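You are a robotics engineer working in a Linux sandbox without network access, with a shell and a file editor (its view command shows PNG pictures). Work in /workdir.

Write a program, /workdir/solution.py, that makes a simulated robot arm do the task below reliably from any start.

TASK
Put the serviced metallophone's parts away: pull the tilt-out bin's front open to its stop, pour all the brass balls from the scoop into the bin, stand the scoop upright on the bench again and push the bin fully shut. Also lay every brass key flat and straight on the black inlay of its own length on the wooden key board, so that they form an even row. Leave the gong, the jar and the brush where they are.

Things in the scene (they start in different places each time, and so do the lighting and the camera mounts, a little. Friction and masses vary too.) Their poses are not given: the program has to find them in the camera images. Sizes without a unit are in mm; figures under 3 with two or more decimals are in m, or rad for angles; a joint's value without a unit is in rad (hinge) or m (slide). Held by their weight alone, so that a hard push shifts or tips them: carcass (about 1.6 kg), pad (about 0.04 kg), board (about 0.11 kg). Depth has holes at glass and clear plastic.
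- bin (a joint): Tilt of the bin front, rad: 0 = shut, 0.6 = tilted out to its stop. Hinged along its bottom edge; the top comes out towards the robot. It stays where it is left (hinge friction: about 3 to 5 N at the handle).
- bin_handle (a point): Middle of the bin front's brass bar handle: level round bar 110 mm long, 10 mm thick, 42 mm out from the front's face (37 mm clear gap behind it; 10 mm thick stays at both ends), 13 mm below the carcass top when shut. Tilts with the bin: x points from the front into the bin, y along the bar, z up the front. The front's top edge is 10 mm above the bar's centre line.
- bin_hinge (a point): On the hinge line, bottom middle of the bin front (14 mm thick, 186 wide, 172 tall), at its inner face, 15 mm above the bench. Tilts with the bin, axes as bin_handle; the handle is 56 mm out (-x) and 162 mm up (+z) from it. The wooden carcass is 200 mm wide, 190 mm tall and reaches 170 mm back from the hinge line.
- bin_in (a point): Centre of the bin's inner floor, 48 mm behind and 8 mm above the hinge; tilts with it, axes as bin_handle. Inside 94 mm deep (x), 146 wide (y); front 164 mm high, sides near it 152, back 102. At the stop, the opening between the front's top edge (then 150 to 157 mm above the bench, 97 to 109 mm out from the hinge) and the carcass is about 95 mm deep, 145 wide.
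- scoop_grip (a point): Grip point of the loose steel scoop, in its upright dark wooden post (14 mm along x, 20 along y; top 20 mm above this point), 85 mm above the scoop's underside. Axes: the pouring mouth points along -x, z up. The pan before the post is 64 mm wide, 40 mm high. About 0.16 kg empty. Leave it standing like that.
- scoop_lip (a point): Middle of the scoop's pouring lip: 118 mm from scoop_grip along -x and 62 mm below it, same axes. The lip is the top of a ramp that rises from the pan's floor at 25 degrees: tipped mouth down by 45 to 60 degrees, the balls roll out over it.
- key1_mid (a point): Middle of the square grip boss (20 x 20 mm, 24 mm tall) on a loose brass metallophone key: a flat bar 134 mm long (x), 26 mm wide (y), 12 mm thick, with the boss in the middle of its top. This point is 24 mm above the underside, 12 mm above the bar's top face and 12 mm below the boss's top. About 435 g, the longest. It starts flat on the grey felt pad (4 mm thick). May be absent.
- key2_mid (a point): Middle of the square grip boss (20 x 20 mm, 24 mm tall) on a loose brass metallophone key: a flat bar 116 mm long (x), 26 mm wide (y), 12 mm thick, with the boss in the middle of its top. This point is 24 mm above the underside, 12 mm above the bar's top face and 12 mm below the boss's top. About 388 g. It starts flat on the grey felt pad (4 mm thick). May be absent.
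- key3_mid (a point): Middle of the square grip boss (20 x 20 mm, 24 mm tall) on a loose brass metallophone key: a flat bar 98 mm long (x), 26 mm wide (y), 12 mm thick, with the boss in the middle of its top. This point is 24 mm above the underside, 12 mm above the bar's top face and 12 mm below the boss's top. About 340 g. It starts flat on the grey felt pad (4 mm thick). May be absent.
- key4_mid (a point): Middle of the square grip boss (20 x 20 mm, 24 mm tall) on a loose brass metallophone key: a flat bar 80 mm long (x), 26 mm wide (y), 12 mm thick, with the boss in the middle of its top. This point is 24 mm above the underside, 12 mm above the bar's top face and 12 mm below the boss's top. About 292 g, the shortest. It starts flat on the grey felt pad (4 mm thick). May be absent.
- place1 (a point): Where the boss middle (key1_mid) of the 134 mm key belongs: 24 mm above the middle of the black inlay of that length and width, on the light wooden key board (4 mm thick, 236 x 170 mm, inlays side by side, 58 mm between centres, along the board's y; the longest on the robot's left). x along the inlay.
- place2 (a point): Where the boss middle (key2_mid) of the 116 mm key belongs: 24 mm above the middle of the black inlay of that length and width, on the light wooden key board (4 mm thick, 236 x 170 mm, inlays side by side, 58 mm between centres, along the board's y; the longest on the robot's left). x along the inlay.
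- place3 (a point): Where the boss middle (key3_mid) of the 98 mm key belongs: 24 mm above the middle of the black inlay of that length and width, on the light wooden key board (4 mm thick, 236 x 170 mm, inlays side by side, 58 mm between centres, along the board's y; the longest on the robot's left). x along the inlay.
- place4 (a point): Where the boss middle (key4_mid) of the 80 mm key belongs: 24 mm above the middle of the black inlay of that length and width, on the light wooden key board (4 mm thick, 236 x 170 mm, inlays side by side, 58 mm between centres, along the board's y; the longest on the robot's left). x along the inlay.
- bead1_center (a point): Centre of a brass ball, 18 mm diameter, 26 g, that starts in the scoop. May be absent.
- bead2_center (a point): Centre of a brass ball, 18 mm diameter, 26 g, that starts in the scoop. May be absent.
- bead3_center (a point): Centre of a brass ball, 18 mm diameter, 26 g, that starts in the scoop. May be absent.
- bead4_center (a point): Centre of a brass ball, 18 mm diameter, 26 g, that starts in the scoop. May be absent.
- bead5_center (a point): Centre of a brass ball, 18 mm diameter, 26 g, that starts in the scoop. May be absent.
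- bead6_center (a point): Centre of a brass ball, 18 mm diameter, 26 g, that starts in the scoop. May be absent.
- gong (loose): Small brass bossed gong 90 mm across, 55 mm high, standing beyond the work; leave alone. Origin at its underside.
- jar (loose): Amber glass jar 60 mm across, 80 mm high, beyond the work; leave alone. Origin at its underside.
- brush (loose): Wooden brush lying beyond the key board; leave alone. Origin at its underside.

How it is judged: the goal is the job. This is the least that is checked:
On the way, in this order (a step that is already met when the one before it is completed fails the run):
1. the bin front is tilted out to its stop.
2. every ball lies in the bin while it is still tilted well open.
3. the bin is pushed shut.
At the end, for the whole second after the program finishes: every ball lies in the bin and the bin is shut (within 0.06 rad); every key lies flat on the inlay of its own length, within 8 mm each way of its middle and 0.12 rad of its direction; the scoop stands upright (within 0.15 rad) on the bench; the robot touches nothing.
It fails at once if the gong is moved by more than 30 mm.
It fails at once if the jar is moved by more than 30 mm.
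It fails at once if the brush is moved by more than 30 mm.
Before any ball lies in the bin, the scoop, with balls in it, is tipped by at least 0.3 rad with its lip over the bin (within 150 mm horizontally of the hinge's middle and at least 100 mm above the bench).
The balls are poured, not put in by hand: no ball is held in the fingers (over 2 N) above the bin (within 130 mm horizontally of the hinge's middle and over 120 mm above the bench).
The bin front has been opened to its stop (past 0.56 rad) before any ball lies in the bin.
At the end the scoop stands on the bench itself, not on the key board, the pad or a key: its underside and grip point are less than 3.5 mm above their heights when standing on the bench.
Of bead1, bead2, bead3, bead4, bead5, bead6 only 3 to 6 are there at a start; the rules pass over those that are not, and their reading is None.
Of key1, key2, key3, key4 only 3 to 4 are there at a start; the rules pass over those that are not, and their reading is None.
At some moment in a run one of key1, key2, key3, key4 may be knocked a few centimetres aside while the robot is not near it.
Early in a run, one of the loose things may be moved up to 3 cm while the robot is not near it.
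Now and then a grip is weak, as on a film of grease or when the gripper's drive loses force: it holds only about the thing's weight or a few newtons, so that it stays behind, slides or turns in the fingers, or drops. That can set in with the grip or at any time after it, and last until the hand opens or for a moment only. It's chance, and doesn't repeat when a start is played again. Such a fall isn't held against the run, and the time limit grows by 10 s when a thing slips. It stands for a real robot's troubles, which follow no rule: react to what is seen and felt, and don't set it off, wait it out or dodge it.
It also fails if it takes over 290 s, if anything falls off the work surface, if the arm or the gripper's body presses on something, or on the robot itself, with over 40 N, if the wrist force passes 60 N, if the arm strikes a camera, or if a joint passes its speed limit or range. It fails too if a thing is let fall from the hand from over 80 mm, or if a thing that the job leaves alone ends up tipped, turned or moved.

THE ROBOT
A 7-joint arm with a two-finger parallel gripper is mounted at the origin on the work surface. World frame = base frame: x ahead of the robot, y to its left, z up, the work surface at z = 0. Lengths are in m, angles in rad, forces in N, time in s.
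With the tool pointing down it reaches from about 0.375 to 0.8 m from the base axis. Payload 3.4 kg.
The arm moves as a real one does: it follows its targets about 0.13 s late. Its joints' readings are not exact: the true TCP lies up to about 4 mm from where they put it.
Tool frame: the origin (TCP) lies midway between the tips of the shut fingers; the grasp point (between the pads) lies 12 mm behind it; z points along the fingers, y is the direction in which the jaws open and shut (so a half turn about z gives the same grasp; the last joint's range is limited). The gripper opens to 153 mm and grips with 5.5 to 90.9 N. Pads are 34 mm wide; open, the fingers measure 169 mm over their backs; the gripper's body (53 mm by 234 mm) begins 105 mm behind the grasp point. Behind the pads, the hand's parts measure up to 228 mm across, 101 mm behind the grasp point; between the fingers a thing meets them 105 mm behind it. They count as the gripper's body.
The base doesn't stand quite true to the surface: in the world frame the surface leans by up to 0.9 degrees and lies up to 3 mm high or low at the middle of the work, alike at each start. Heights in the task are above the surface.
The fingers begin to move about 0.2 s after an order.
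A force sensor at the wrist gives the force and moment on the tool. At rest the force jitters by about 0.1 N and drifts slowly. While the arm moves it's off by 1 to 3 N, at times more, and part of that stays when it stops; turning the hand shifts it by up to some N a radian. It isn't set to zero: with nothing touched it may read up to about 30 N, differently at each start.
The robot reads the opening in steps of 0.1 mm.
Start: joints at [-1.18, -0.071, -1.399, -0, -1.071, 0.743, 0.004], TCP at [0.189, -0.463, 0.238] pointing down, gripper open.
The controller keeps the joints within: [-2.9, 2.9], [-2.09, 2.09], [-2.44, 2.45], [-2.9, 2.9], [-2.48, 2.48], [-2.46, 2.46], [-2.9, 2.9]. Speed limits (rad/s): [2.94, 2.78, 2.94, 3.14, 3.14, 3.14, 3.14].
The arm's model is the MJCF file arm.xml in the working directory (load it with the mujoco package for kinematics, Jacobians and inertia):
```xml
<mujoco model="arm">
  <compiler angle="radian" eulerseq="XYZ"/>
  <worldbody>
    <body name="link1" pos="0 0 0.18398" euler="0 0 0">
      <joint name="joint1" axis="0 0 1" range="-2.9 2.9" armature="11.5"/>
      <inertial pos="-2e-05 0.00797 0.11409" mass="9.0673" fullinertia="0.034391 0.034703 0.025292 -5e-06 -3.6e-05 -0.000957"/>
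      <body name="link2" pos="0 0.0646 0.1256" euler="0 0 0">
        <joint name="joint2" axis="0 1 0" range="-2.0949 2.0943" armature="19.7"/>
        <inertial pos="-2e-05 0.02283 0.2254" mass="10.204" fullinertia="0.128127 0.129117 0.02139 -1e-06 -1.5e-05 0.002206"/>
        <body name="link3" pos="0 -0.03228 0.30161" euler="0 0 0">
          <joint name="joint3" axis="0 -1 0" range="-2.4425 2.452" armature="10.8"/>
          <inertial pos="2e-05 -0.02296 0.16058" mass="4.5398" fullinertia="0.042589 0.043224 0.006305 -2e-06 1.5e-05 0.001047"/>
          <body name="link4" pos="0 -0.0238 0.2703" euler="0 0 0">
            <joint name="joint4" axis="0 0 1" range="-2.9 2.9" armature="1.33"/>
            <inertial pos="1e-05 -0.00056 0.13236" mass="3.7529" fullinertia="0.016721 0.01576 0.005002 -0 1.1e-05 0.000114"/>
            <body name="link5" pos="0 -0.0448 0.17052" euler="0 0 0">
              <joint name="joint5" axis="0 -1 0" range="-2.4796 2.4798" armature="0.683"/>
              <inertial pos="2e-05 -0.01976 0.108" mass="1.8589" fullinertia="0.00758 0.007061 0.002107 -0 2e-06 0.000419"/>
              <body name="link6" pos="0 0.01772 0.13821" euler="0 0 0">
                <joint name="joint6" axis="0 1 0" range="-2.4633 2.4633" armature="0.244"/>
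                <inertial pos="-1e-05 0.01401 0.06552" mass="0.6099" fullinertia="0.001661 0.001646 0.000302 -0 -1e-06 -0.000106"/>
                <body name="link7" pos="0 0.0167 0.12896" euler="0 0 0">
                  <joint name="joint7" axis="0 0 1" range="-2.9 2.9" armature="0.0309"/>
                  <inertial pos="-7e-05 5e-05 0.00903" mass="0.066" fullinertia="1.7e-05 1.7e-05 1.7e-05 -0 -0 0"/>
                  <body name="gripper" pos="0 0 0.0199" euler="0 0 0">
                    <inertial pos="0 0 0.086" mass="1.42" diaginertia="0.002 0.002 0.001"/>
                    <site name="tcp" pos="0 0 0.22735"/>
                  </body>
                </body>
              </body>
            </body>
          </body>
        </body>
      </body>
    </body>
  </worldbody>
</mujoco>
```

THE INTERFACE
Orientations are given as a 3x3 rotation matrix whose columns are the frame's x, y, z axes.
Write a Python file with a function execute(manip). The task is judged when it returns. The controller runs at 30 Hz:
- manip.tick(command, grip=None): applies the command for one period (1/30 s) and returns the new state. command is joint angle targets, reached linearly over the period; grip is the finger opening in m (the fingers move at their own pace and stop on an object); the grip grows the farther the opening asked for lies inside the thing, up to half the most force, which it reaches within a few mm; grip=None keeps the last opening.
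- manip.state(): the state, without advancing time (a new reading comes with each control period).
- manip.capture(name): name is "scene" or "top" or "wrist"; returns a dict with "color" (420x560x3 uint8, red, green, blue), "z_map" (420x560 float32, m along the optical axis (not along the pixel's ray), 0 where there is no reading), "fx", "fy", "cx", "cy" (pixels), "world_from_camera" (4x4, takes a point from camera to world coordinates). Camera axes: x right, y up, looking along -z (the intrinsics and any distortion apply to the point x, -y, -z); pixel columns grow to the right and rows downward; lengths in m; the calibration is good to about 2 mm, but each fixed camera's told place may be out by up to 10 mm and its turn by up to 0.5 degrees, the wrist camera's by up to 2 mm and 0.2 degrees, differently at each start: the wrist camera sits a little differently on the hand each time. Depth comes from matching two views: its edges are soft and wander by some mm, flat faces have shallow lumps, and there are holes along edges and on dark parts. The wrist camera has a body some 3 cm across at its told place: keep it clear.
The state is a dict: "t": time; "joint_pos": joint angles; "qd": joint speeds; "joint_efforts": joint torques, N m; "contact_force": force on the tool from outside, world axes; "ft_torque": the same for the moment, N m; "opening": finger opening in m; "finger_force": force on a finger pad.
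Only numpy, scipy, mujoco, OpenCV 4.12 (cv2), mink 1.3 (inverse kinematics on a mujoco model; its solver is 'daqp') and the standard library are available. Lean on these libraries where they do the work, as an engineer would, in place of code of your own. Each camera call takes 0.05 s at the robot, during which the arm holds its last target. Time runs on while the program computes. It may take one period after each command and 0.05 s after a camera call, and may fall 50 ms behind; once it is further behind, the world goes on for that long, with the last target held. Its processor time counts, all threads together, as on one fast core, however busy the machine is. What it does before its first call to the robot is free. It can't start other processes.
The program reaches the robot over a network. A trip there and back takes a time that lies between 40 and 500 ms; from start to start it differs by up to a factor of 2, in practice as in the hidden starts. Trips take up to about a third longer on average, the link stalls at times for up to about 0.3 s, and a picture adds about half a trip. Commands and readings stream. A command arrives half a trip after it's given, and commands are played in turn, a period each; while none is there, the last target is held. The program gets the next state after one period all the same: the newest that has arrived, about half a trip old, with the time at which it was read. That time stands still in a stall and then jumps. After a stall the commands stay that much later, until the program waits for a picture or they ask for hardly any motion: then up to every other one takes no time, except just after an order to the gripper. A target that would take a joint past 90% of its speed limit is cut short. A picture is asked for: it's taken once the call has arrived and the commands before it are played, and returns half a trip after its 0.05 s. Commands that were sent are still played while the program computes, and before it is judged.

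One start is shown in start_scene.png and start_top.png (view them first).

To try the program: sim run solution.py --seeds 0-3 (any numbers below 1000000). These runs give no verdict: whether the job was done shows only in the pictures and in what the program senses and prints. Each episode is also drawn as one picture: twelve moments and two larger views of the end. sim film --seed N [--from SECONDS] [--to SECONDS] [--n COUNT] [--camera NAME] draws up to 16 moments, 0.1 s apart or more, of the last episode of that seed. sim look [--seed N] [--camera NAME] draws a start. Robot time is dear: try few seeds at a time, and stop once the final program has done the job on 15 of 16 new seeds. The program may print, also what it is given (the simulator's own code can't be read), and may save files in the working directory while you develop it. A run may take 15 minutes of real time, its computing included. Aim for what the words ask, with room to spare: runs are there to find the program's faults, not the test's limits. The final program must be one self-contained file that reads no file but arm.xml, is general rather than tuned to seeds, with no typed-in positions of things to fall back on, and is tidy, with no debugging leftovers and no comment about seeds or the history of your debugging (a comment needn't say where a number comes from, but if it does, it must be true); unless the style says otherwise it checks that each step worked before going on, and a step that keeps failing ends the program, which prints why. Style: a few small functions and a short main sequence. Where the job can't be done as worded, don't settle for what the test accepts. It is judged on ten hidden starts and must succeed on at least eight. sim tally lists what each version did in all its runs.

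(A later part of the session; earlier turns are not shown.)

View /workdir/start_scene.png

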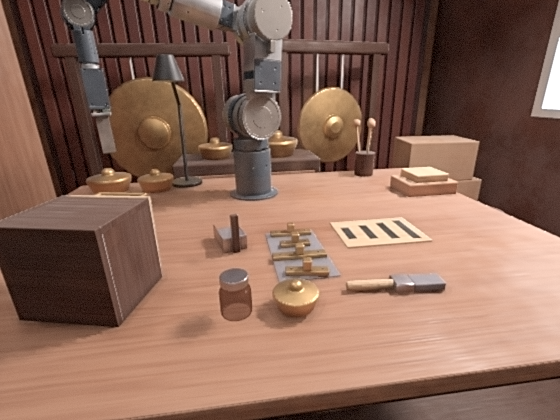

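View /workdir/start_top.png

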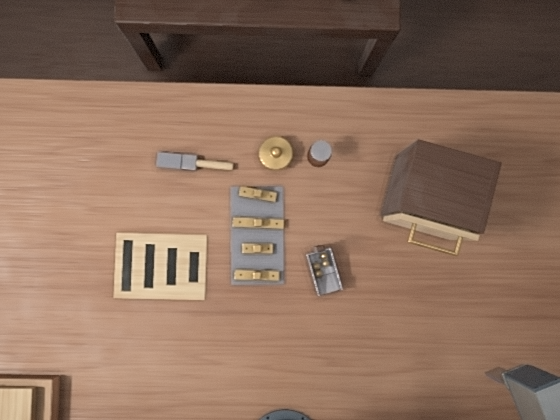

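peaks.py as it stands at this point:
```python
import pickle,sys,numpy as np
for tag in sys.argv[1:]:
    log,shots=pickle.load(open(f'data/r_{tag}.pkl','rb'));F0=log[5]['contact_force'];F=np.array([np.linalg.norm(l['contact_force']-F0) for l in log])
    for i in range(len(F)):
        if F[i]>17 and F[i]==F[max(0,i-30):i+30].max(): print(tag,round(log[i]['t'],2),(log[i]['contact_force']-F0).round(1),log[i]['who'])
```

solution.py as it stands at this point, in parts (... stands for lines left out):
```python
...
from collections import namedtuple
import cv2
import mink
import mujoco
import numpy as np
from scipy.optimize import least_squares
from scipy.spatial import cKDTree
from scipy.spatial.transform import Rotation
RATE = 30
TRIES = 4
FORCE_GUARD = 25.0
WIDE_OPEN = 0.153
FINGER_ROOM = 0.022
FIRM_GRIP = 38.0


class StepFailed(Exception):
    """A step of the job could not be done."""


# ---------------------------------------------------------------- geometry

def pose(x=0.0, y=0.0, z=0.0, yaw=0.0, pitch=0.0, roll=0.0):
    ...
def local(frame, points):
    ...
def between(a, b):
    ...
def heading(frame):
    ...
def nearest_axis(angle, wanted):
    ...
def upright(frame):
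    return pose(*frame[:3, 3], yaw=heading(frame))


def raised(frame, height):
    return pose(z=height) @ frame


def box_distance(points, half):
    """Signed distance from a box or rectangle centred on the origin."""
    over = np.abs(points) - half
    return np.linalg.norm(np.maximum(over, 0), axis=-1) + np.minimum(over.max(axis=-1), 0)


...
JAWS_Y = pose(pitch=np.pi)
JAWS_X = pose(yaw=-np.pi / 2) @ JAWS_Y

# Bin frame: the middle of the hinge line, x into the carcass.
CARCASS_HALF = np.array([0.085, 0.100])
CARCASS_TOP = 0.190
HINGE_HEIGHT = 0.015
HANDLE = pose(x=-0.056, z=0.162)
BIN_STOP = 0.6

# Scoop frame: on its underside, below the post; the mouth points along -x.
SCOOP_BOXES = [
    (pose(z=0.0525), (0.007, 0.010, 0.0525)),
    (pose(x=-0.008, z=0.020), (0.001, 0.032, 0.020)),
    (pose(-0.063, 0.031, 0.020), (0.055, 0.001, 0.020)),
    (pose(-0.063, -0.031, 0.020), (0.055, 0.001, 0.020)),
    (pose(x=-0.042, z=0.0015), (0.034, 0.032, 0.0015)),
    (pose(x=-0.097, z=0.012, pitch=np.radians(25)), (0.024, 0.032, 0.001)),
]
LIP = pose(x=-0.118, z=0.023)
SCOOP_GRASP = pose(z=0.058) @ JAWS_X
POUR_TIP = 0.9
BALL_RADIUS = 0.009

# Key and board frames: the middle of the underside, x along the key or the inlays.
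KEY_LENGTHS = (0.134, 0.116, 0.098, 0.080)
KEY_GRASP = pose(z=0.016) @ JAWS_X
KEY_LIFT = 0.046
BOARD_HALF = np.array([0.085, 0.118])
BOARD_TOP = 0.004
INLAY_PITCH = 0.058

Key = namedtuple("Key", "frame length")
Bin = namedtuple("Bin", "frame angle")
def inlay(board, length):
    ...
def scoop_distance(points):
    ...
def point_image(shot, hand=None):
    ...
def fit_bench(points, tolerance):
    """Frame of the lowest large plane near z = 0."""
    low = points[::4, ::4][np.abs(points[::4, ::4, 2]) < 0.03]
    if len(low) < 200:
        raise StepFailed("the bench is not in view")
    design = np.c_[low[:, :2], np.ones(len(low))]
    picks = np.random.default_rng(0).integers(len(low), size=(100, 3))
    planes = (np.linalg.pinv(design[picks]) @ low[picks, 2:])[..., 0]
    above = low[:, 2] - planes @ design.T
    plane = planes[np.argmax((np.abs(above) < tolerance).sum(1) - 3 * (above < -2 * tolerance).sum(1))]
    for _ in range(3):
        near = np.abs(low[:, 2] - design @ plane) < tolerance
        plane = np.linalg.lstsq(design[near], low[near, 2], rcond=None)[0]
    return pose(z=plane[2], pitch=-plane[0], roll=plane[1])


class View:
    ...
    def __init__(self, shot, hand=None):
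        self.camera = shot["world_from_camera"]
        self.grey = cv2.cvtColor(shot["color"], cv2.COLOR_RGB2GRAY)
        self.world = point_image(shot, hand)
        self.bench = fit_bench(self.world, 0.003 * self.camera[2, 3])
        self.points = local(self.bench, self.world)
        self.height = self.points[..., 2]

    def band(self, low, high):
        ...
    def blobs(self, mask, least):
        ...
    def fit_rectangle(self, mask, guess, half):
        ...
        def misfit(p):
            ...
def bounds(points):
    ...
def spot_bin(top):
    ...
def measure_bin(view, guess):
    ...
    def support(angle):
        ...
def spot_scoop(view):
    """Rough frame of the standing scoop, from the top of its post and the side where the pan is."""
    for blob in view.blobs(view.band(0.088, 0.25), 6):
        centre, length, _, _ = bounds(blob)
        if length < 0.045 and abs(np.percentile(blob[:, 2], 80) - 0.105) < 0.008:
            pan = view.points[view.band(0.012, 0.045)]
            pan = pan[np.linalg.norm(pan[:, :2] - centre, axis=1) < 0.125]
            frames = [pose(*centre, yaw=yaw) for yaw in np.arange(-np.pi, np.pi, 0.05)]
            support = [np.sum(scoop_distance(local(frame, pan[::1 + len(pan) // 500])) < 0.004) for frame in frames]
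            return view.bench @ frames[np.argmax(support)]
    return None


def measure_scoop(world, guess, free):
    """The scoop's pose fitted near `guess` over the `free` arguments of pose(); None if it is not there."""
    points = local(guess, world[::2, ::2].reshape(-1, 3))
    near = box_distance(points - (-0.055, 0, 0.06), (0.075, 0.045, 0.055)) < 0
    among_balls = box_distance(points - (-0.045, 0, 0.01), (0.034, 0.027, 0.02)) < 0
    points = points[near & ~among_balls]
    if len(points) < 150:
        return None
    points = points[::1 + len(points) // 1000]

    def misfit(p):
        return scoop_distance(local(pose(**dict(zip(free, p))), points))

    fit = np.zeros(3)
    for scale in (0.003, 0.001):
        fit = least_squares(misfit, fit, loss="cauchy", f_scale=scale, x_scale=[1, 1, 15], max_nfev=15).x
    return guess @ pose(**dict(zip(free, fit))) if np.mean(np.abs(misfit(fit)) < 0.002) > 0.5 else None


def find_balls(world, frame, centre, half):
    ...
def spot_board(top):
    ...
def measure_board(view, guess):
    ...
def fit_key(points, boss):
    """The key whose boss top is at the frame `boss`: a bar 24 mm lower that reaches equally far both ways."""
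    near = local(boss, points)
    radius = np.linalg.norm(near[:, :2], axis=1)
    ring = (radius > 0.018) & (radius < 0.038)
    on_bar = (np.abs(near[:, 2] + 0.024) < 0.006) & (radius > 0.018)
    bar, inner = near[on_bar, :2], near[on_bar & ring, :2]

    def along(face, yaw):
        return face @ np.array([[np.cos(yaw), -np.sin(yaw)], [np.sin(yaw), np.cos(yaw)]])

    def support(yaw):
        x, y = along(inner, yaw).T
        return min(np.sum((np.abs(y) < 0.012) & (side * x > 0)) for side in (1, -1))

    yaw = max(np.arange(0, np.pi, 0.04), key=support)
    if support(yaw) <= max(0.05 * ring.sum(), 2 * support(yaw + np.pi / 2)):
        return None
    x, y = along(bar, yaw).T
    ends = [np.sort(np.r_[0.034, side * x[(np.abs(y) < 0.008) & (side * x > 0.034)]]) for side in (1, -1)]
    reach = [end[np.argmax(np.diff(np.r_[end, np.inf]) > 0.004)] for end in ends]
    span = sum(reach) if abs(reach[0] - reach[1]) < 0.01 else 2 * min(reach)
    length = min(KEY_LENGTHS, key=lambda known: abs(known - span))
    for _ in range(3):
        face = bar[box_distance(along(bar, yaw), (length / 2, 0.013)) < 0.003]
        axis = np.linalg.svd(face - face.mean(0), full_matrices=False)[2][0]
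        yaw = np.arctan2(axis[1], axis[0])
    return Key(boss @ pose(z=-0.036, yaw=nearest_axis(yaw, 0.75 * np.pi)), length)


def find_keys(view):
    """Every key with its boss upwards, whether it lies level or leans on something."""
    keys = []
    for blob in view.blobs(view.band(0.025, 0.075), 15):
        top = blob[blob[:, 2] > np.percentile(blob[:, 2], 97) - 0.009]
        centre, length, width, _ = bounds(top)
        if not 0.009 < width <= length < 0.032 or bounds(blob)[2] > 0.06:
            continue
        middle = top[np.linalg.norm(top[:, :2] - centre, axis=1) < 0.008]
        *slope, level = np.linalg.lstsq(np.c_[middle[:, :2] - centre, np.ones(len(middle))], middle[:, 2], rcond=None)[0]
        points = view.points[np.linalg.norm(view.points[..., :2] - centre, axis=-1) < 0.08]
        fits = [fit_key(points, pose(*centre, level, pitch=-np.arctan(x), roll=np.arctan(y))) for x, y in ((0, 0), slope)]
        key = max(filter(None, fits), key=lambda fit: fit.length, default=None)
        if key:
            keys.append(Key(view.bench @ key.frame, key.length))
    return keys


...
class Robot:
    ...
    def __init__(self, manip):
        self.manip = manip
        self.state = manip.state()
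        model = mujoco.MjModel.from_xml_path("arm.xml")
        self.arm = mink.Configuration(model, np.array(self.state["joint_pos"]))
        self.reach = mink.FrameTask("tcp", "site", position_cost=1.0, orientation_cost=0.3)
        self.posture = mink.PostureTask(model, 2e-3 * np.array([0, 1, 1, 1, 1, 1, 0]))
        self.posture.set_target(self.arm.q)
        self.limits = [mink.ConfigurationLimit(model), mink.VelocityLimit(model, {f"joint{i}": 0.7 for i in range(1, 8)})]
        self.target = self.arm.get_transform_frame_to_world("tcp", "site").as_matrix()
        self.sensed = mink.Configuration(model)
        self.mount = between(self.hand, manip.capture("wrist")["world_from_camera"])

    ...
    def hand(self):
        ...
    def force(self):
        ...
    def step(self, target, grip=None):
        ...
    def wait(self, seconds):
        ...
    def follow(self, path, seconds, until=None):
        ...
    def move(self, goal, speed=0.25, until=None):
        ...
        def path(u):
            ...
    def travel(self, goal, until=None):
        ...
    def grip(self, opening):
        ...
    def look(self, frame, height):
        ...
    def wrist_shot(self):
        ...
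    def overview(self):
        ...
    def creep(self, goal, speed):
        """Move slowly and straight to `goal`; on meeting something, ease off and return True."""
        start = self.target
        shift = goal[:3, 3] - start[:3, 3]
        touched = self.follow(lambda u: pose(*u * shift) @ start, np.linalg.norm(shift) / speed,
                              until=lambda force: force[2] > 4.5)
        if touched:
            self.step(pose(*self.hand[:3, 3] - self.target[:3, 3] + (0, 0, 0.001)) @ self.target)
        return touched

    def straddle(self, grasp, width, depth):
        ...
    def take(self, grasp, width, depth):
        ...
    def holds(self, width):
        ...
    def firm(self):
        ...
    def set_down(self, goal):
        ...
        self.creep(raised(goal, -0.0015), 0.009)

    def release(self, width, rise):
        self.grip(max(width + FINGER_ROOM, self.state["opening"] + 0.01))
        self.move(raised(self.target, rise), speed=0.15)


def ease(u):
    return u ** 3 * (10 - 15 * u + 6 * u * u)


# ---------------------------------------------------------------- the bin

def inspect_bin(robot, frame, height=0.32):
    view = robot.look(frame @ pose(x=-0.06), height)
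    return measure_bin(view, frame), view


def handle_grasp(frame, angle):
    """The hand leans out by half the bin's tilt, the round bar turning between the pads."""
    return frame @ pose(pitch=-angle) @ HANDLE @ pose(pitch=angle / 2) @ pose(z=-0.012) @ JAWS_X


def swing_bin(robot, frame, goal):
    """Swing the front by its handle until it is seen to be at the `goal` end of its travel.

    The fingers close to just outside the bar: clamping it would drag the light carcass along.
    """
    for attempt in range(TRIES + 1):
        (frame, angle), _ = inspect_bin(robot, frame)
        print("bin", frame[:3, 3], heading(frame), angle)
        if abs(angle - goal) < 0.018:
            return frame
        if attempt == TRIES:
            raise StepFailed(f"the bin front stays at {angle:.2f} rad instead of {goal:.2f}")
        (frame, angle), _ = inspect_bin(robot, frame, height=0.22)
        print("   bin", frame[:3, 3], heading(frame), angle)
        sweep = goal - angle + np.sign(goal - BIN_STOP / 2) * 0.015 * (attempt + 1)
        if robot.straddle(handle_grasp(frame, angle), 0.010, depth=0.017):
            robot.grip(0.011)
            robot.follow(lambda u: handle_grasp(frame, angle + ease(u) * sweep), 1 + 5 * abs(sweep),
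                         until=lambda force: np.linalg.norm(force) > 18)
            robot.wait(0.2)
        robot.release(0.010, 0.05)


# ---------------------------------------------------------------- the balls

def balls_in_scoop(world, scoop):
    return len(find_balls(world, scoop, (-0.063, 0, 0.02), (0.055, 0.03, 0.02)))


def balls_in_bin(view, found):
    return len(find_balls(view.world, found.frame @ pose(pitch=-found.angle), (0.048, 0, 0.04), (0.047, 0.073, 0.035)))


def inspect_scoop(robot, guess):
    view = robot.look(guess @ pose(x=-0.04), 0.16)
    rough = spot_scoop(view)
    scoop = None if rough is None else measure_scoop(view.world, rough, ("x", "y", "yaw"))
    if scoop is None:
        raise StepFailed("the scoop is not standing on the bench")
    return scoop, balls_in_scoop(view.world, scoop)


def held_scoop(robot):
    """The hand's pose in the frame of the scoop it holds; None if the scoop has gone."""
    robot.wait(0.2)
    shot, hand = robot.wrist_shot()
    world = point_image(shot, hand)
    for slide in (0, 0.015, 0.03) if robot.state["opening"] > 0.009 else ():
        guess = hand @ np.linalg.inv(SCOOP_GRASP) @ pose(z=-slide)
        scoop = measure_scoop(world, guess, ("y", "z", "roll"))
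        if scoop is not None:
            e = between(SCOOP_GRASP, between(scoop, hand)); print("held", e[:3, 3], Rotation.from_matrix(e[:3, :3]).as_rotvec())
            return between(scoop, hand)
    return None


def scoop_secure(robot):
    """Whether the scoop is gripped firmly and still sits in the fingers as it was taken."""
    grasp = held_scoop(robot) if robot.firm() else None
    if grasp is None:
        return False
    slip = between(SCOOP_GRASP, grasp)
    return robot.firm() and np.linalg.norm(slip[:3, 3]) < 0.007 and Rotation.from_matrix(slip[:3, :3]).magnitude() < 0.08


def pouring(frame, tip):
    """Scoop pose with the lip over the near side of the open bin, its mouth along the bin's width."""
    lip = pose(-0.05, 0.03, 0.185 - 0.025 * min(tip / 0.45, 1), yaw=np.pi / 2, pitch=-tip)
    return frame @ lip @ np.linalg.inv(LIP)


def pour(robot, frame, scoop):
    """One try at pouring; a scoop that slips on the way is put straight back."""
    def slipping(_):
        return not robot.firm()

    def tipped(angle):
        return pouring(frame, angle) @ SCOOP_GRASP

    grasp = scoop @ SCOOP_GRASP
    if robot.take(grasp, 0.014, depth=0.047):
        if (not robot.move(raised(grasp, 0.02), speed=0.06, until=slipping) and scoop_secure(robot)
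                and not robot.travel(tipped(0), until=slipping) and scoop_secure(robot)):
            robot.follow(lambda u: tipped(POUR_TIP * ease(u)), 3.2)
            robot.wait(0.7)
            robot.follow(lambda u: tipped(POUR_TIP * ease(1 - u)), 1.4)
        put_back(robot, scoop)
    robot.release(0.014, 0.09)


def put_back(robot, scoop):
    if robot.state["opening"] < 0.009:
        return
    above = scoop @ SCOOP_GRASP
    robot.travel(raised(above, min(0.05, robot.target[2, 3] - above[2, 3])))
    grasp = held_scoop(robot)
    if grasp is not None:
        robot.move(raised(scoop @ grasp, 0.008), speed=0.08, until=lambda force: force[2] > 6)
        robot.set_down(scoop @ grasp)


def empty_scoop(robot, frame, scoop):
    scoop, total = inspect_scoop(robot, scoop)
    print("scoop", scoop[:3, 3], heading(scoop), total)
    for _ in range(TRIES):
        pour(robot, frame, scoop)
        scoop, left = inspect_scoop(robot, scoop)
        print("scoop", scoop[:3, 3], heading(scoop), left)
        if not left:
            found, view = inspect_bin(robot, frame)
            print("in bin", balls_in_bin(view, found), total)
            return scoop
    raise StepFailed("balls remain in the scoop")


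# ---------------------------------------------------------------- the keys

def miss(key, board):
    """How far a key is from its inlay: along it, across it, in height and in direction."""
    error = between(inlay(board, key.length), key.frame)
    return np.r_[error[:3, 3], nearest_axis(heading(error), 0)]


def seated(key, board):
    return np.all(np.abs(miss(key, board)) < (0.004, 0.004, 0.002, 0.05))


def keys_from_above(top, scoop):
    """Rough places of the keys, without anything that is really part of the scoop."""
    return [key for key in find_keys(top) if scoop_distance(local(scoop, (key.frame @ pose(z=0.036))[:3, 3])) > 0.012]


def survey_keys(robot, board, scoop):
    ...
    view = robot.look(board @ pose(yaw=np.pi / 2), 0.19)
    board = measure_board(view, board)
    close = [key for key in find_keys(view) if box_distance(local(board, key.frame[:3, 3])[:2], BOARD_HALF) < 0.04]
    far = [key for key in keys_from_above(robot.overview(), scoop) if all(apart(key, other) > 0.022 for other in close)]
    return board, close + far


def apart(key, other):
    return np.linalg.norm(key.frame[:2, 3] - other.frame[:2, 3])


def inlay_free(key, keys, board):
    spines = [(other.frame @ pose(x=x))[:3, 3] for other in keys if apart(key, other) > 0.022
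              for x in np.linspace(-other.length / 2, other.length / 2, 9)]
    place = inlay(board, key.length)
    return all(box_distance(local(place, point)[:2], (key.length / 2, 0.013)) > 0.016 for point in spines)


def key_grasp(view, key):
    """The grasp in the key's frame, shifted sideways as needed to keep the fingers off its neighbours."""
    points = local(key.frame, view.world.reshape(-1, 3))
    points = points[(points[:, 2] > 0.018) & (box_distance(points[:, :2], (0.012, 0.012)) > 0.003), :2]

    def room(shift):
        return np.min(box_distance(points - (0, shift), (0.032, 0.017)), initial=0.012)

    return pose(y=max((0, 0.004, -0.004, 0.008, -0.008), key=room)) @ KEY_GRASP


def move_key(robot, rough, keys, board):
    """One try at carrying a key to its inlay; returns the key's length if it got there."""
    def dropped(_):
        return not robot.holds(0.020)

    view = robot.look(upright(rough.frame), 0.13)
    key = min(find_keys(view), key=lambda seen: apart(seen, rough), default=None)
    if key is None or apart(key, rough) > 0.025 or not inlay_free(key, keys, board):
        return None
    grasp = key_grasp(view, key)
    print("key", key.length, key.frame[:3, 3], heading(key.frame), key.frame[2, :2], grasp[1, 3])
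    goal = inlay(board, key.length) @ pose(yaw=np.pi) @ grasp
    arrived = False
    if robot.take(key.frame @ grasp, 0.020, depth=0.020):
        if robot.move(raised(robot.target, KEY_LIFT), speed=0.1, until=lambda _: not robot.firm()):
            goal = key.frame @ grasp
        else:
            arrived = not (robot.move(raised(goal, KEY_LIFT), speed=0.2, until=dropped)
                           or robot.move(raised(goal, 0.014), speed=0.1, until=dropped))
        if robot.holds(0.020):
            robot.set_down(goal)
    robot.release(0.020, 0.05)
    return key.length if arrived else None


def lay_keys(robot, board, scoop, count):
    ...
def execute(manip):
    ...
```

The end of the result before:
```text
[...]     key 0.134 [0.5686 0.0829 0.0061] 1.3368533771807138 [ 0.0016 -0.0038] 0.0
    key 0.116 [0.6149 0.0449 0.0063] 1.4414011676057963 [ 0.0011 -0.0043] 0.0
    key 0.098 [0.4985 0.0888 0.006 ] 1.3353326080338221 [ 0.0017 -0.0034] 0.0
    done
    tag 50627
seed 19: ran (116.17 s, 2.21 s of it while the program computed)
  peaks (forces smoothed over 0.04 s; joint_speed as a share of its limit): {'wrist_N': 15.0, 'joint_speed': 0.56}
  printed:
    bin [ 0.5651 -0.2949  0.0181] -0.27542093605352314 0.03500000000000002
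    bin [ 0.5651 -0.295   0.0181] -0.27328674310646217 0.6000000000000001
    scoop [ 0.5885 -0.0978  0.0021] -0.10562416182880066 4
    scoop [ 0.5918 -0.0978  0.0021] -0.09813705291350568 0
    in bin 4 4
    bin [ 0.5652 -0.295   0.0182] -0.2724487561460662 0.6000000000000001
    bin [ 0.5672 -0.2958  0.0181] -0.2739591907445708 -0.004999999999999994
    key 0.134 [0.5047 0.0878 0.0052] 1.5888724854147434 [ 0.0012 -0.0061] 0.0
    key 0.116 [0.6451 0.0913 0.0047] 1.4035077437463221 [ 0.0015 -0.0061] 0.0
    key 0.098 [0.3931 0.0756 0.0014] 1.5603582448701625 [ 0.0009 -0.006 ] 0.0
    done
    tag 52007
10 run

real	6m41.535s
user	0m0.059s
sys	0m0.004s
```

```bash
cd /workdir; cat > t7.py <<'E'
exec(open('t3.py').read().split("log,shots")[0])
import sys,itertools
for tag in sys.argv[1:]:
    log,shots=pickle.load(open(f'data/r_{tag}.pkl','rb'));print(tag)
    for who,g in itertools.groupby(log,key=lambda l:l['who']):
        g=list(g)
        if who.endswith('set_down/creep/follow/step'): print('  ',round(g[0]['t'],1),'z0 %.1f z1 %.1f cmd %.1f'%(fk(g[0]['joint_pos'])[2,3]*1e3,fk(g[-1]['joint_pos'])[2,3]*1e3,fk(g[-1]['cmd'])[2,3]*1e3),(g[-1]['contact_force']-g[0]['contact_force']).round(1))
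E
python t7.py 48928 51873 51508; python plot.py 48928 99.6 100.1 1; python plot.py 48928 51 60 8
```

```text
48928
   38.3 z0 67.0 z1 59.4 cmd 57.6 [-2.   0.6 14.1]
   84.9 z0 32.3 z1 19.5 cmd 17.9 [0.1 0.2 0.4]
   101.3 z0 32.3 z1 23.7 cmd 21.8 [-2.6 -1.  15.2]
   117.6 z0 32.8 z1 20.0 cmd 18.2 [ 0.  -0.3  0.2]
51873
   38.9 z0 67.6 z1 61.1 cmd 58.3 [-0.5 -0.1  0.1]
   85.3 z0 32.9 z1 20.2 cmd 18.5 [0.  0.2 0. ]
   102.0 z0 33.1 z1 20.3 cmd 18.6 [-0.   0.3  0.2]
   118.7 z0 32.9 z1 22.5 cmd 20.7 [-2.4 -2.1 16.4]
   134.7 z0 33.2 z1 20.7 cmd 18.6 [-0.  -0.3 -0. ]
51508
   39.4 z0 68.1 z1 60.7 cmd 58.8 [-0.4  2.1  9.2]
   73.2 z0 53.5 z1 24.6 cmd 22.7 [-1.   0.9  4.7]
   91.1 z0 33.6 z1 20.9 cmd 19.1 [-0.1  0.1  0.2]
   107.9 z0 33.4 z1 20.7 cmd 18.9 [ 0.  -0.   0.1]
   124.7 z0 33.2 z1 20.8 cmd 18.8 [-0.5  0.1  0.3]
99.60 [532.3 183.8  65.7] [-14.2  53.3   0.3] [-0.2 -0.8 -2.4] 19.8 45.4 lay_keys/move_key/move/follow/step
99.63 [529.5 193.1  65.7] [-14.2  53.6   0.3] [-0.2 -1.  -2.2] 19.8 45.4 lay_keys/move_key/move/follow/step
99.67 [526.7 202.6  65.7] [-14.2  53.6   0.2] [-0.9 -0.5 -2.6] 19.8 45.4 lay_keys/move_key/move/follow/step
99.71 [523.2 214.7  65.6] [-13.3  50.8   0.2] [ 0.6 -0.4 -3.5] 19.8 45.4 lay_keys/move_key/move/follow/step
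99.73 [521.  221.9  65.6] [-13.9  52.6   0.2] [ 0.8 -0.  -2.4] 19.8 45.4 lay_keys/move_key/move/follow/step
99.77 [518.2 231.6  65.6] [-13.6  51.7   0.2] [ 0.8  1.1 -2.7] 19.8 45.4 lay_keys/move_key/move/follow/step
99.80 [515.4 241.2  65.5] [-13.2  50.5   0.3] [ 0.1  1.8 -2.7] 19.8 38.3 lay_keys/move_key/move/follow/step
99.83 [512.6 250.8  65.5] [-12.7  49.    0.2] [ 0.3 -0.2 -3.1] 19.8 33.8 lay_keys/move_key/move/follow/step
99.87 [510.  260.2  65.5] [-12.3  47.2   0.2] [ 1.1  0.3 -2.9] 19.8 32.8 lay_keys/move_key/move/follow/step
99.90 [507.3 269.4  65.5] [-11.7  45.1   0.2] [-0.6 -0.4 -4.8] 19.8 45.4 lay_keys/move_key/move/follow/step
99.93 [504.8 278.3  65.5] [-11.1  42.9   0.2] [-0.6 -1.1 -3.8] 19.8 45.4 lay_keys/move_key/move/follow/step
99.97 [502.3 286.9  65.4] [-10.5  40.4   0.2] [ 0.2 -0.7 -3.3] 19.8 45.4 lay_keys/move_key/move/follow/step
100.00 [500.  295.1  65.4] [-9.7 37.8  0.2] [ 0.1  0.1 -3.7] 19.8 45.4 lay_keys/move_key/move/follow/step
100.03 [497.7 303.   65.4] [-8.9 35.   0.2] [ 0.1  0.2 -4.6] 19.8 45.4 lay_keys/move_key/move/follow/step
100.07 [495.6 310.4  65.3] [-8.1 32.   0.2] [-0.2  0.8 -4.5] 19.8 45.4 lay_keys/move_key/move/follow/step
100.10 [493.6 317.4  65.3] [-7.2 29.   0.2] [-0.2 -0.2 -4.1] 19.8 45.4 lay_keys/move_key/move/follow/step
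51.01 [ 417.  -279.1  116.9] [ 0.9 -0.4 -3.5] [-0.1  0.1 -0. ] 31.9 0.0 swing_bin/straddle/creep/follow/step
51.27 [ 418.5 -279.5  111.8] [ 0.9 -0.4 -3.5] [-0.3  0.   0.2] 31.9 0.0 swing_bin/straddle/creep/follow/step
51.55 [ 419.4 -279.6  107.4] [ 0.2 -0.4  0.3] [-0.8 -0.   0.2] 31.9 0.0 swing_bin/straddle/wait/step
51.81 [ 419.5 -279.9  107.4] [ 0.1 -0.1  0.3] [-0.8 -0.2  0.1] 31.9 0.0 swing_bin/grip/step
52.08 [ 420.3 -280.5  107.7] [-0.6  0.5 -0. ] [ 2.8 -0.6  0.1] 11.7 1.7 swing_bin/grip/step
52.34 [ 420.4 -280.6  107.8] [-0.8  0.6 -0.1] [ 4.3 -1.1 -0.5] 11.1 2.0 swing_bin/follow/step
52.62 [ 420.  -280.2  108.1] [0.2 0.  0.4] [ 3.1 -1.  -2.1] 11.1 1.4 swing_bin/follow/step
52.88 [ 419.9 -279.9  109. ] [ 1.9 -0.7  1.8] [-0.2  0.   0. ] 10.9 0.0 swing_bin/follow/step
53.15 [ 420.9 -279.8  110.9] [ 4.  -1.7  4.1] [-4.2  0.3 -2.9] 11.1 2.1 swing_bin/follow/step
53.42 [ 425.8 -281.5  116.6] [ 3.8 -1.4  4.3] [-4.6  1.8 -1.9] 11.1 2.3 swing_bin/follow/step
53.58 [ 429.1 -282.6  120.5] [ 6.9 -2.2  7.6] [-4.8  1.8 -1.8] 11.1 2.3 swing_bin/follow/step
53.95 [ 434.7 -284.6  126. ] [ 9.2 -2.4 10. ] [-0.6  0.3 -0. ] 10.9 0.0 swing_bin/follow/step
54.21 [ 439.3 -285.6  132.2] [13.8 -4.1 11.6] [-5.2  1.7 -0.9] 11.1 2.5 swing_bin/follow/step
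54.48 [ 449.  -288.5  140.5] [13.8 -4.1 10.4] [-4.7  1.7 -0. ] 11.1 2.5 swing_bin/follow/step
54.75 [ 458.6 -291.2  148.1] [13.7 -4.1  8.7] [-5.   1.2  1.4] 11.1 2.5 swing_bin/follow/step
55.02 [ 468.3 -294.1  154.7] [12.5 -3.7  6.7] [-5.3  2.   2.2] 11.1 2.7 swing_bin/follow/step
55.27 [ 477.2 -296.7  160. ] [10.6 -3.2  4.7] [-6.4  2.4  4.2] 11.1 3.0 swing_bin/follow/step
55.55 [ 485.2 -299.   164.2] [ 7.6 -2.3  2.5] [-6.8  2.5  7.6] 11.1 3.4 swing_bin/follow/step
55.81 [ 491.3 -300.9  166.6] [ 4.2 -1.2  1.2] [-5.   2.1  5. ] 11.1 2.6 swing_bin/follow/step
56.08 [ 495.2 -302.   168.1] [ 1.4 -0.4 -0. ] [-5.3  1.9  5.8] 11.1 2.7 swing_bin/follow/step
56.35 [ 497.  -302.6  168.8] [-0.3  0.1 -0.6] [-5.   1.8  5.3] 11.1 2.6 swing_bin/wait/step
56.61 [ 497.4 -302.7  168.9] [-0.7  0.2 -0.8] [-5.   1.6  5.2] 11.1 2.5 swing_bin/release/grip/step
56.88 [ 498.4 -303.2  168.7] [-1.7  0.8 -0.6] [-0.5 -0.3  0.4] 24.6 0.0 swing_bin/release/grip/step
57.14 [ 497.7 -302.8  167.9] [-1.   0.4  0.7] [-0.5 -0.2  0.3] 31.9 0.0 swing_bin/release/move/follow/step
57.41 [ 496.  -301.8  170.8] [ 0.7 -0.6 22.3] [-0.6  0.3 -1. ] 31.9 0.0 swing_bin/release/move/follow/step
57.68 [ 498.  -303.   205.8] [-1.3  0.6 11.9] [-1.   0.8  0.4] 31.9 0.0 swing_bin/release/move/follow/step
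57.95 [ 497.4 -302.7  219.1] [-0.7  0.2  6.7] [-0.  -0.1  0.3] 31.9 0.0 _bin/inspect_bin/look/travel/move/follow/step
58.21 [ 494.2 -300.8  236.6] [ 2.5 -1.7 50.4] [-0.3  1.2 -0.3] 66.9 0.0 _bin/inspect_bin/look/travel/move/follow/step
58.48 [ 497.  -302.4  307.2] [-0.3  0.  28.2] [0.7 1.9 1.1] 126.0 0.0 _bin/inspect_bin/look/travel/move/follow/step
58.75 [ 497.6 -302.8  338.3] [-0.8  8.  -1. ] [ 0.4 -0.4  0.6] 152.7 0.0 _bin/inspect_bin/look/travel/move/follow/step
59.01 [ 495.4 -287.1  334.8] [ 1.7 10.7  2.5] [-0.  -0.2 -0.4] 152.8 0.0 _bin/inspect_bin/look/travel/move/follow/step
59.28 [ 497.1 -275.6  337.8] [-0.  -0.8 -0.5] [-0.1 -0.2  0.6] 152.8 0.0 swing_bin/inspect_bin/look/wait/step
59.75 [ 497.  -276.5  337.1] [ 1.  -0.2  0.2] [-0.4 -0.2  0.2] 152.8 0.0 _bin/inspect_bin/look/travel/move/follow/step
```

```bash
cd /workdir; cat > e4.py <<'E'
exec(open('ed.py').read())
cut("RATE = 30","class StepFailed",'''RATE = 30
TRIES = 4
IK_STEPS = 3
JOINT_SPEED = 2.1
FORCE_GUARD = 25.0
TOUCH_FORCE = 4.5
FIRM_GRIP = 38.0
WIDE_OPEN = 0.153
FINGER_ROOM = 0.022


''')
rep("HANDLE = pose(x=-0.056, z=0.162)\n","HANDLE = pose(x=-0.056, z=0.162)\nBAR = 0.010\n")
rep("SCOOP_GRASP = ","POST = 0.014\nSCOOP_GRASP = ")
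rep("KEY_GRASP = pose","BOSS = 0.020\nKEY_GRASP = pose")
rep('''def box_distance''','''def turn_angle(frame):
    return Rotation.from_matrix(frame[:3, :3]).magnitude()


def ease(u):
    return u ** 3 * (10 - 15 * u + 6 * u * u)


def box_distance''')
rep('''def ease(u):
    return u ** 3 * (10 - 15 * u + 6 * u * u)


# ---------------------------------------------------------------- the bin''','# ---------------------------------------------------------------- the bin')
rep('''        self.camera = shot["world_from_camera"]\n''','');rep("0.003 * self.camera[2, 3]",'0.003 * shot["world_from_camera"][2, 3]')
rep('''            return view.bench @ frames[np.argmax(support)]
    return None''','''            return view.bench @ frames[np.argmax(support)]
    raise StepFailed("the scoop is not to be seen standing upright")''')
cut("    fit = np.zeros(3)\n","    return guess @",'''    fit = np.zeros(len(free))
    for scale in (0.003, 0.001):
        fit = least_squares(misfit, fit, loss="cauchy", f_scale=scale, x_scale="jac", max_nfev=15).x
''')
rep('''        *slope, level = np.linalg.lstsq(np.c_[middle[:, :2] - centre, np.ones(len(middle))], middle[:, 2], rcond=None)[0]
''','''        design = np.c_[middle[:, :2] - centre, np.ones(len(middle))]
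        *slope, level = np.linalg.lstsq(design, middle[:, 2], rcond=None)[0]
''')
rep("fits = [fit_key(points, pose(*centre, level, pitch=-np.arctan(x), roll=np.arctan(y))) for x, y in ((0, 0), slope)]","fits = [fit_key(points, pose(*centre, level, pitch=-x, roll=y)) for x, y in ((0, 0), np.arctan(slope))]")
rep('''        self.limits = [mink.ConfigurationLimit(model), mink.VelocityLimit(model, {f"joint{i}": 0.7 for i in range(1, 8)})]
''','''        speeds = {model.joint(i).name: JOINT_SPEED / IK_STEPS for i in range(model.njnt)}
        self.limits = [mink.ConfigurationLimit(model), mink.VelocityLimit(model, speeds)]
''')
rep("        for _ in range(3):\n            speeds","        for _ in range(IK_STEPS):\n            speeds")
rep("force[2] > 4.5","force[2] > TOUCH_FORCE")
cut("def handle_grasp","def balls_in_scoop",'''def handle_grasp(frame, angle):
    """The hand leans out by half the bin's tilt. It also reaches deeper the more the bin is open,
    so that the pads' friction on the bar helps the swing in either direction."""
    return frame @ pose(pitch=-angle) @ HANDLE @ pose(pitch=angle / 2) @ pose(z=-0.012 - 0.02 * angle) @ JAWS_X


def swing_bin(robot, frame, goal):
    """Swing the front by its handle until it is seen to be at the `goal` end of its travel.

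    The fingers close to just outside the bar: clamping it would drag the light carcass along.
    """
    for attempt in range(1, TRIES + 1):
        (frame, _), _ = inspect_bin(robot, frame) if attempt == 1 else (found, None)
        (frame, angle), _ = inspect_bin(robot, frame, height=0.22)
        sweep = goal - angle + np.sign(goal - BIN_STOP / 2) * 0.015 * attempt
        if robot.straddle(handle_grasp(frame, angle), BAR, depth=0.017 + 0.02 * angle):
            robot.grip(BAR + 0.001)
            robot.follow(lambda u: handle_grasp(frame, angle + ease(u) * sweep), 1 + 5 * abs(sweep),
                         until=lambda force: np.linalg.norm(force) > 18)
            robot.wait(0.2)
        robot.release(BAR, 0.05)
        found, _ = inspect_bin(robot, frame)
        print(f"bin front at {found.angle:.3f} rad")
        if abs(found.angle - goal) < 0.018:
            return found.frame
    raise StepFailed(f"the bin front does not go to {goal} rad")


# ---------------------------------------------------------------- the balls

''')
rep("        (frame, _), _ = inspect_bin(robot, frame) if attempt == 1 else (found, None)\n","")
rep("""    for attempt in range(1, TRIES + 1):
        (frame, angle), _ = inspect_bin(robot, frame, height=0.22)""","""    found = inspect_bin(robot, frame)
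    for attempt in range(1, TRIES + 1):
        frame, angle = inspect_bin(robot, found.frame, height=0.22)""")
rep("found, _ = inspect_bin(robot, frame)\n        print(f","found = inspect_bin(robot, frame)\n        print(f")
cut("def inspect_bin","def handle_grasp",'''def inspect_bin(robot, frame, height=0.32):
    return measure_bin(robot.look(frame @ pose(x=-0.06), height), frame)


''')
cut("def balls_in_scoop","def miss",'''def inspect_scoop(robot, guess):
    """The scoop's frame on the bench, whether it stands squarely on it, and the number of balls in it."""
    view = robot.look(guess @ pose(x=-0.04), 0.16)
    scoop = measure_scoop(view.world, spot_scoop(view), ("x", "y", "yaw"))
    exact = None if scoop is None else measure_scoop(view.world, scoop, ("z", "pitch", "roll"))
    if exact is None:
        raise StepFailed("the scoop is not standing upright")
    lift = between(scoop, exact)
    balls = find_balls(view.world, scoop, (-0.063, 0, 0.02), (0.055, 0.03, 0.02))
    return scoop, lift[2, 3] < 0.0025 and turn_angle(lift) < 0.04, len(balls)


def held_scoop(robot):
    """The hand's pose in the frame of the scoop it holds; None if the scoop has gone."""
    robot.wait(0.2)
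    shot, hand = robot.wrist_shot()
    world = point_image(shot, hand)
    for slide in (0, 0.015, 0.03):
        scoop = measure_scoop(world, hand @ np.linalg.inv(SCOOP_GRASP) @ pose(z=-slide), ("y", "z", "roll"))
        if scoop is not None:
            return between(scoop, hand)
    return None


def scoop_secure(robot):
    """Whether the scoop is gripped firmly and still sits in the fingers as it was taken."""
    grasp = held_scoop(robot) if robot.firm() else None
    if grasp is None:
        return False
    slip = between(SCOOP_GRASP, grasp)
    return robot.firm() and np.linalg.norm(slip[:3, 3]) < 0.007 and turn_angle(slip) < 0.08


def pouring(frame, tip):
    """Hand pose that has the lip over the near side of the open bin, the mouth pointing along its width."""
    lip = pose(-0.05, 0.03, 0.185 - 0.025 * min(2 * tip / POUR_TIP, 1), yaw=np.pi / 2, pitch=-tip)
    return frame @ lip @ np.linalg.inv(LIP) @ SCOOP_GRASP


def pour(robot, frame):
    """Carry the gripped scoop to the bin and tip it out; gives up if it slips on the way there."""
    def slipping(_):
        return not robot.firm()

    if (robot.move(raised(robot.target, 0.02), speed=0.06, until=slipping) or not scoop_secure(robot)
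            or robot.travel(pouring(frame, 0), until=slipping) or not scoop_secure(robot)):
        print("the scoop slips; putting it back")
        return
    robot.follow(lambda u: pouring(frame, POUR_TIP * ease(u)), 3.2)
    robot.wait(0.7)
    robot.follow(lambda u: pouring(frame, POUR_TIP * ease(1 - u)), 1.4)


def put_back(robot, home):
    """Stand the scoop at `home`, allowing for any slip in the fingers."""
    if not robot.holds(POST):
        return
    robot.travel(raised(home @ SCOOP_GRASP, 0.05))
    grasp = held_scoop(robot)
    if grasp is not None:
        robot.move(raised(home @ grasp, 0.008), speed=0.08)
        robot.set_down(home @ grasp)


def empty_scoop(robot, frame, guess):
    """Pour until the scoop stands empty on the bench; returns its frame and how many balls it held."""
    home, _, total = inspect_scoop(robot, guess)
    scoop = home
    for _ in range(TRIES + 1):
        if robot.take(scoop @ SCOOP_GRASP, POST, depth=0.047):
            pour(robot, frame)
            put_back(robot, home)
        robot.release(POST, 0.09)
        scoop, standing, left = inspect_scoop(robot, home)
        if standing and not left:
            return scoop, total
    raise StepFailed("the scoop does not end up empty on the bench")


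def count_balls(robot, frame, total):
    """Look into the open bin, from more than one side if need be, until all the balls are seen."""
    for x, y in ((-0.06, 0), (-0.11, 0.03), (-0.11, -0.03)):
        view = robot.look(frame @ pose(x, y), 0.32)
        seen = len(find_balls(view.world, frame @ pose(pitch=-BIN_STOP), (0.048, 0, 0.04), (0.047, 0.073, 0.035)))
        print(f"{seen} of {total} balls seen in the bin")
        if seen >= total:
            return
    raise StepFailed("not every ball is in the bin")


# ---------------------------------------------------------------- the keys

''')
cut("def keys_from_above","def inlay_free",'''def apart(key, other):
    return np.linalg.norm(key.frame[:2, 3] - other.frame[:2, 3])


def keys_in(view, scoop):
    """The keys in a view, without anything that is really a part of the scoop."""
    return [key for key in find_keys(view) if scoop_distance(local(scoop, raised(key.frame, 0.036)[:3, 3])) > 0.012]


def survey_keys(robot, board, scoop):
    """The board measured afresh, and every key: exactly around the board, roughly elsewhere."""
    view = robot.look(board @ pose(yaw=np.pi / 2), 0.19)
    board = measure_board(view, board)
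    close = keys_in(view, scoop)
    keys = [key for key in close if box_distance(local(board, key.frame[:3, 3])[:2], BOARD_HALF) < 0.04]
    for others in (keys_in(robot.overview(), scoop), close):
        keys += [other for other in others if all(apart(other, key) > 0.03 for key in keys)]
    return board, keys


''')
cut("def move_key",None,'''def carry_key(robot, origin, goal):
    """Take the gripped key from `origin` to `goal`; back again if it slips at once or the way down is barred."""
    def dropped(_):
        return not robot.holds(BOSS)

    arrived = False
    if not (robot.move(raised(origin, KEY_LIFT), speed=0.1, until=lambda _: not robot.firm())
            or robot.move(raised(goal, KEY_LIFT), speed=0.2, until=dropped)):
        robot.wait(0.2)
        arrived = not robot.creep(raised(goal, 0.009), 0.025)
        if not arrived and robot.holds(BOSS):
            robot.travel(raised(origin, KEY_LIFT), until=dropped)
    if robot.holds(BOSS):
        robot.set_down(goal if arrived else origin)
    return arrived


def move_key(robot, rough, keys, board):
    """One try at laying the key seen near `rough`; returns its length if it got to its inlay."""
    view = robot.look(upright(rough.frame), 0.13)
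    key = min(find_keys(view), key=lambda seen: apart(seen, rough), default=None)
    if key is None or apart(key, rough) > 0.04 or not inlay_free(key, keys, board):
        return None
    grasp = key_grasp(view, key)
    goal = inlay(board, key.length) @ pose(yaw=np.pi) @ grasp
    arrived = robot.take(key.frame @ grasp, BOSS, depth=0.020) and carry_key(robot, key.frame @ grasp, goal)
    robot.release(BOSS, 0.05)
    print(f"{key.length * 1000:.0f} mm key", "laid" if arrived else "slipped or was obstructed")
    return key.length if arrived else None


def lay_keys(robot, board, scoop, count):
    """Lay keys until all are seen on their inlays; the small error in each is taken off the aim for the next."""
    def priority(key):
        failures = sum(apart(key, other) < 0.02 for other in failed)
        on_another = miss(key, board)[2] > 0.008
        return inlay_free(key, keys, board), -(failures // 2), on_another, key.length

    trim, laid, failed = np.zeros(2), None, []
    for _ in range(count + 2 * TRIES):
        board, keys = survey_keys(robot, board, scoop)
        for key in keys:
            if key.length == laid and np.abs(miss(key, board)[:2]).max() < 0.007:
                trim -= 0.7 * miss(key, board)[:2]
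        loose = [key for key in keys if not seated(key, board)]
        if loose:
            key = max(loose, key=priority)
            laid = move_key(robot, key, keys, board @ pose(*trim))
            if not laid:
                failed.append(key)
        elif len(keys) >= count:
            worst = np.abs([miss(key, board) for key in keys]).max(axis=0)
            print(f"{len(keys)} keys on their inlays, within {worst[:2].max() * 1000:.1f} mm and {worst[3]:.3f} rad")
            return
    raise StepFailed("not every key lies on its inlay")


# ---------------------------------------------------------------- the job

def execute(manip):
    robot = Robot(manip)
    try:
        top = robot.overview()
        frame, scoop, board = spot_bin(top), spot_scoop(top), spot_board(top)
        key_count = len(keys_in(top, scoop))

        frame = swing_bin(robot, frame, BIN_STOP)
        scoop, ball_count = empty_scoop(robot, frame, scoop)
        count_balls(robot, frame, ball_count)
        swing_bin(robot, frame, 0.0)
        lay_keys(robot, board, scoop, key_count)
        print("done")
    except StepFailed as reason:
        print("stopped:", reason)
''')
save()
E
python e4.py
cat > t8.py <<'E'
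exec(open('t3.py').read().split("log,shots")[0])
rng=np.random.default_rng(0)
for fn in sorted(glob.glob('data/r_*')):
    log,shots=pickle.load(open(fn,'rb'));top=View([s for s in shots if s['name']=='top'][0]);sc=spot_scoop(top);b=spot_board(top);bn=spot_bin(top);o=[fn[-9:-4],len(keys_in(top,sc))]
    def jit(T):
        a=rng.uniform(0,6.3);return T@pose(.03*np.cos(a),.03*np.sin(a),yaw=rng.uniform(-.15,.15))
    for s in shots:
        if 'inspect_scoop' in s['who']:
            try:
                v=View(s,fk(s['q']));S=measure_scoop(v.world,spot_scoop(v),('x','y','yaw'));l=between(S,measure_scoop(v.world,S,('z','pitch','roll')));o.append((round(l[2,3]*1e3,1).item(),round(turn_angle(l),3)))
            except StepFailed as e:o.append(str(e))
    for who,fun,g in(('survey_keys/look',measure_board,b),('inspect_bin',lambda v,g:measure_bin(v,g).frame,bn)):
        S=[s for s in shots if who in s['who']]
        if S:
            v=View(S[0],fk(S[0]['q']));T=fun(v,g);o.append([round(1e3*float(np.linalg.norm(fun(v,jit(g))[:3,3]-T[:3,3]))) for _ in range(8)])
    print(*o)
E
python t8.py
```

```text
47823 3 (0.2, 0.008) (0.0, 0.007) [0, 0, 0, 0, 0, 0, 0, 0] [0, 0, 0, 0, 0, 0, 0, 0]
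48243 4 (0.7, 0.003) (0.7, 0.003) [0, 0, 0, 0, 0, 0, 0, 0] [0, 0, 0, 0, 0, 0, 0, 0]
48431 4 (0.3, 0.004) (0.1, 0.007) [0, 0, 0, 0, 0, 0, 0, 0] [0, 0, 0, 0, 0, 0, 0, 0]
48928 3 (0.3, 0.003) (0.2, 0.002) [0, 0, 0, 0, 0, 0, 0, 0] [0, 0, 0, 0, 0, 0, 0, 0]
49248 3 (0.6, 0.005) (0.6, 0.005) [0, 0, 0, 0, 0, 0, 0, 0] [0, 0, 0, 0, 0, 0, 49, 51]
49412 3 (0.7, 0.005) (0.7, 0.003) [0, 0, 0, 0, 0, 0, 0, 0] [0, 0, 0, 0, 0, 0, 0, 0]
49447 4 (0.4, 0.004) (0.1, 0.003) [0, 0, 0, 0, 0, 0, 0, 0]
49736 4 (0.4, 0.006) (0.3, 0.003) (0.6, 0.004) [0, 0, 0, 0, 0, 0, 0, 0]
50199 4 (0.3, 0.002) (0.4, 0.007) [0, 0, 0, 0, 0, 0, 0, 0] [0, 0, 0, 0, 0, 0, 0, 0]
50627 3 (0.6, 0.004) (0.5, 0.003) [0, 0, 0, 0, 0, 0, 0, 0] [0, 0, 0, 0, 0, 0, 0, 0]
50993 3 (0.5, 0.004) the scoop is not to be seen standing upright [0, 0, 0, 0, 0, 0, 0, 0]
51508 3 (0.4, 0.005) (0.3, 0.004) [0, 0, 0, 0, 0, 0, 0, 0] [0, 0, 0, 0, 0, 0, 0, 0]
51873 4 (0.3, 0.003) (0.5, 0.003) [0, 0, 0, 0, 0, 0, 0, 0] [0, 0, 0, 0, 0, 0, 0, 0]
51986 3 (0.7, 0.005) (0.7, 0.006) [0, 0, 0, 0, 0, 0, 0, 0]
52007 3 (0.2, 0.001) (0.5, 0.002) [0, 0, 0, 0, 0, 0, 0, 0] [0, 0, 0, 0, 0, 0, 0, 0]
52023 3 (0.7, 0.007) (0.4, 0.001) [0, 0, 0, 0, 0, 0, 0, 0] [0, 0, 0, 0, 0, 0, 0, 0]
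52161 4 (0.6, 0.007) (0.4, 0.005) [0, 0, 0, 0, 0, 0, 0, 0] [0, 0, 0, 0, 0, 0, 0, 0]
```

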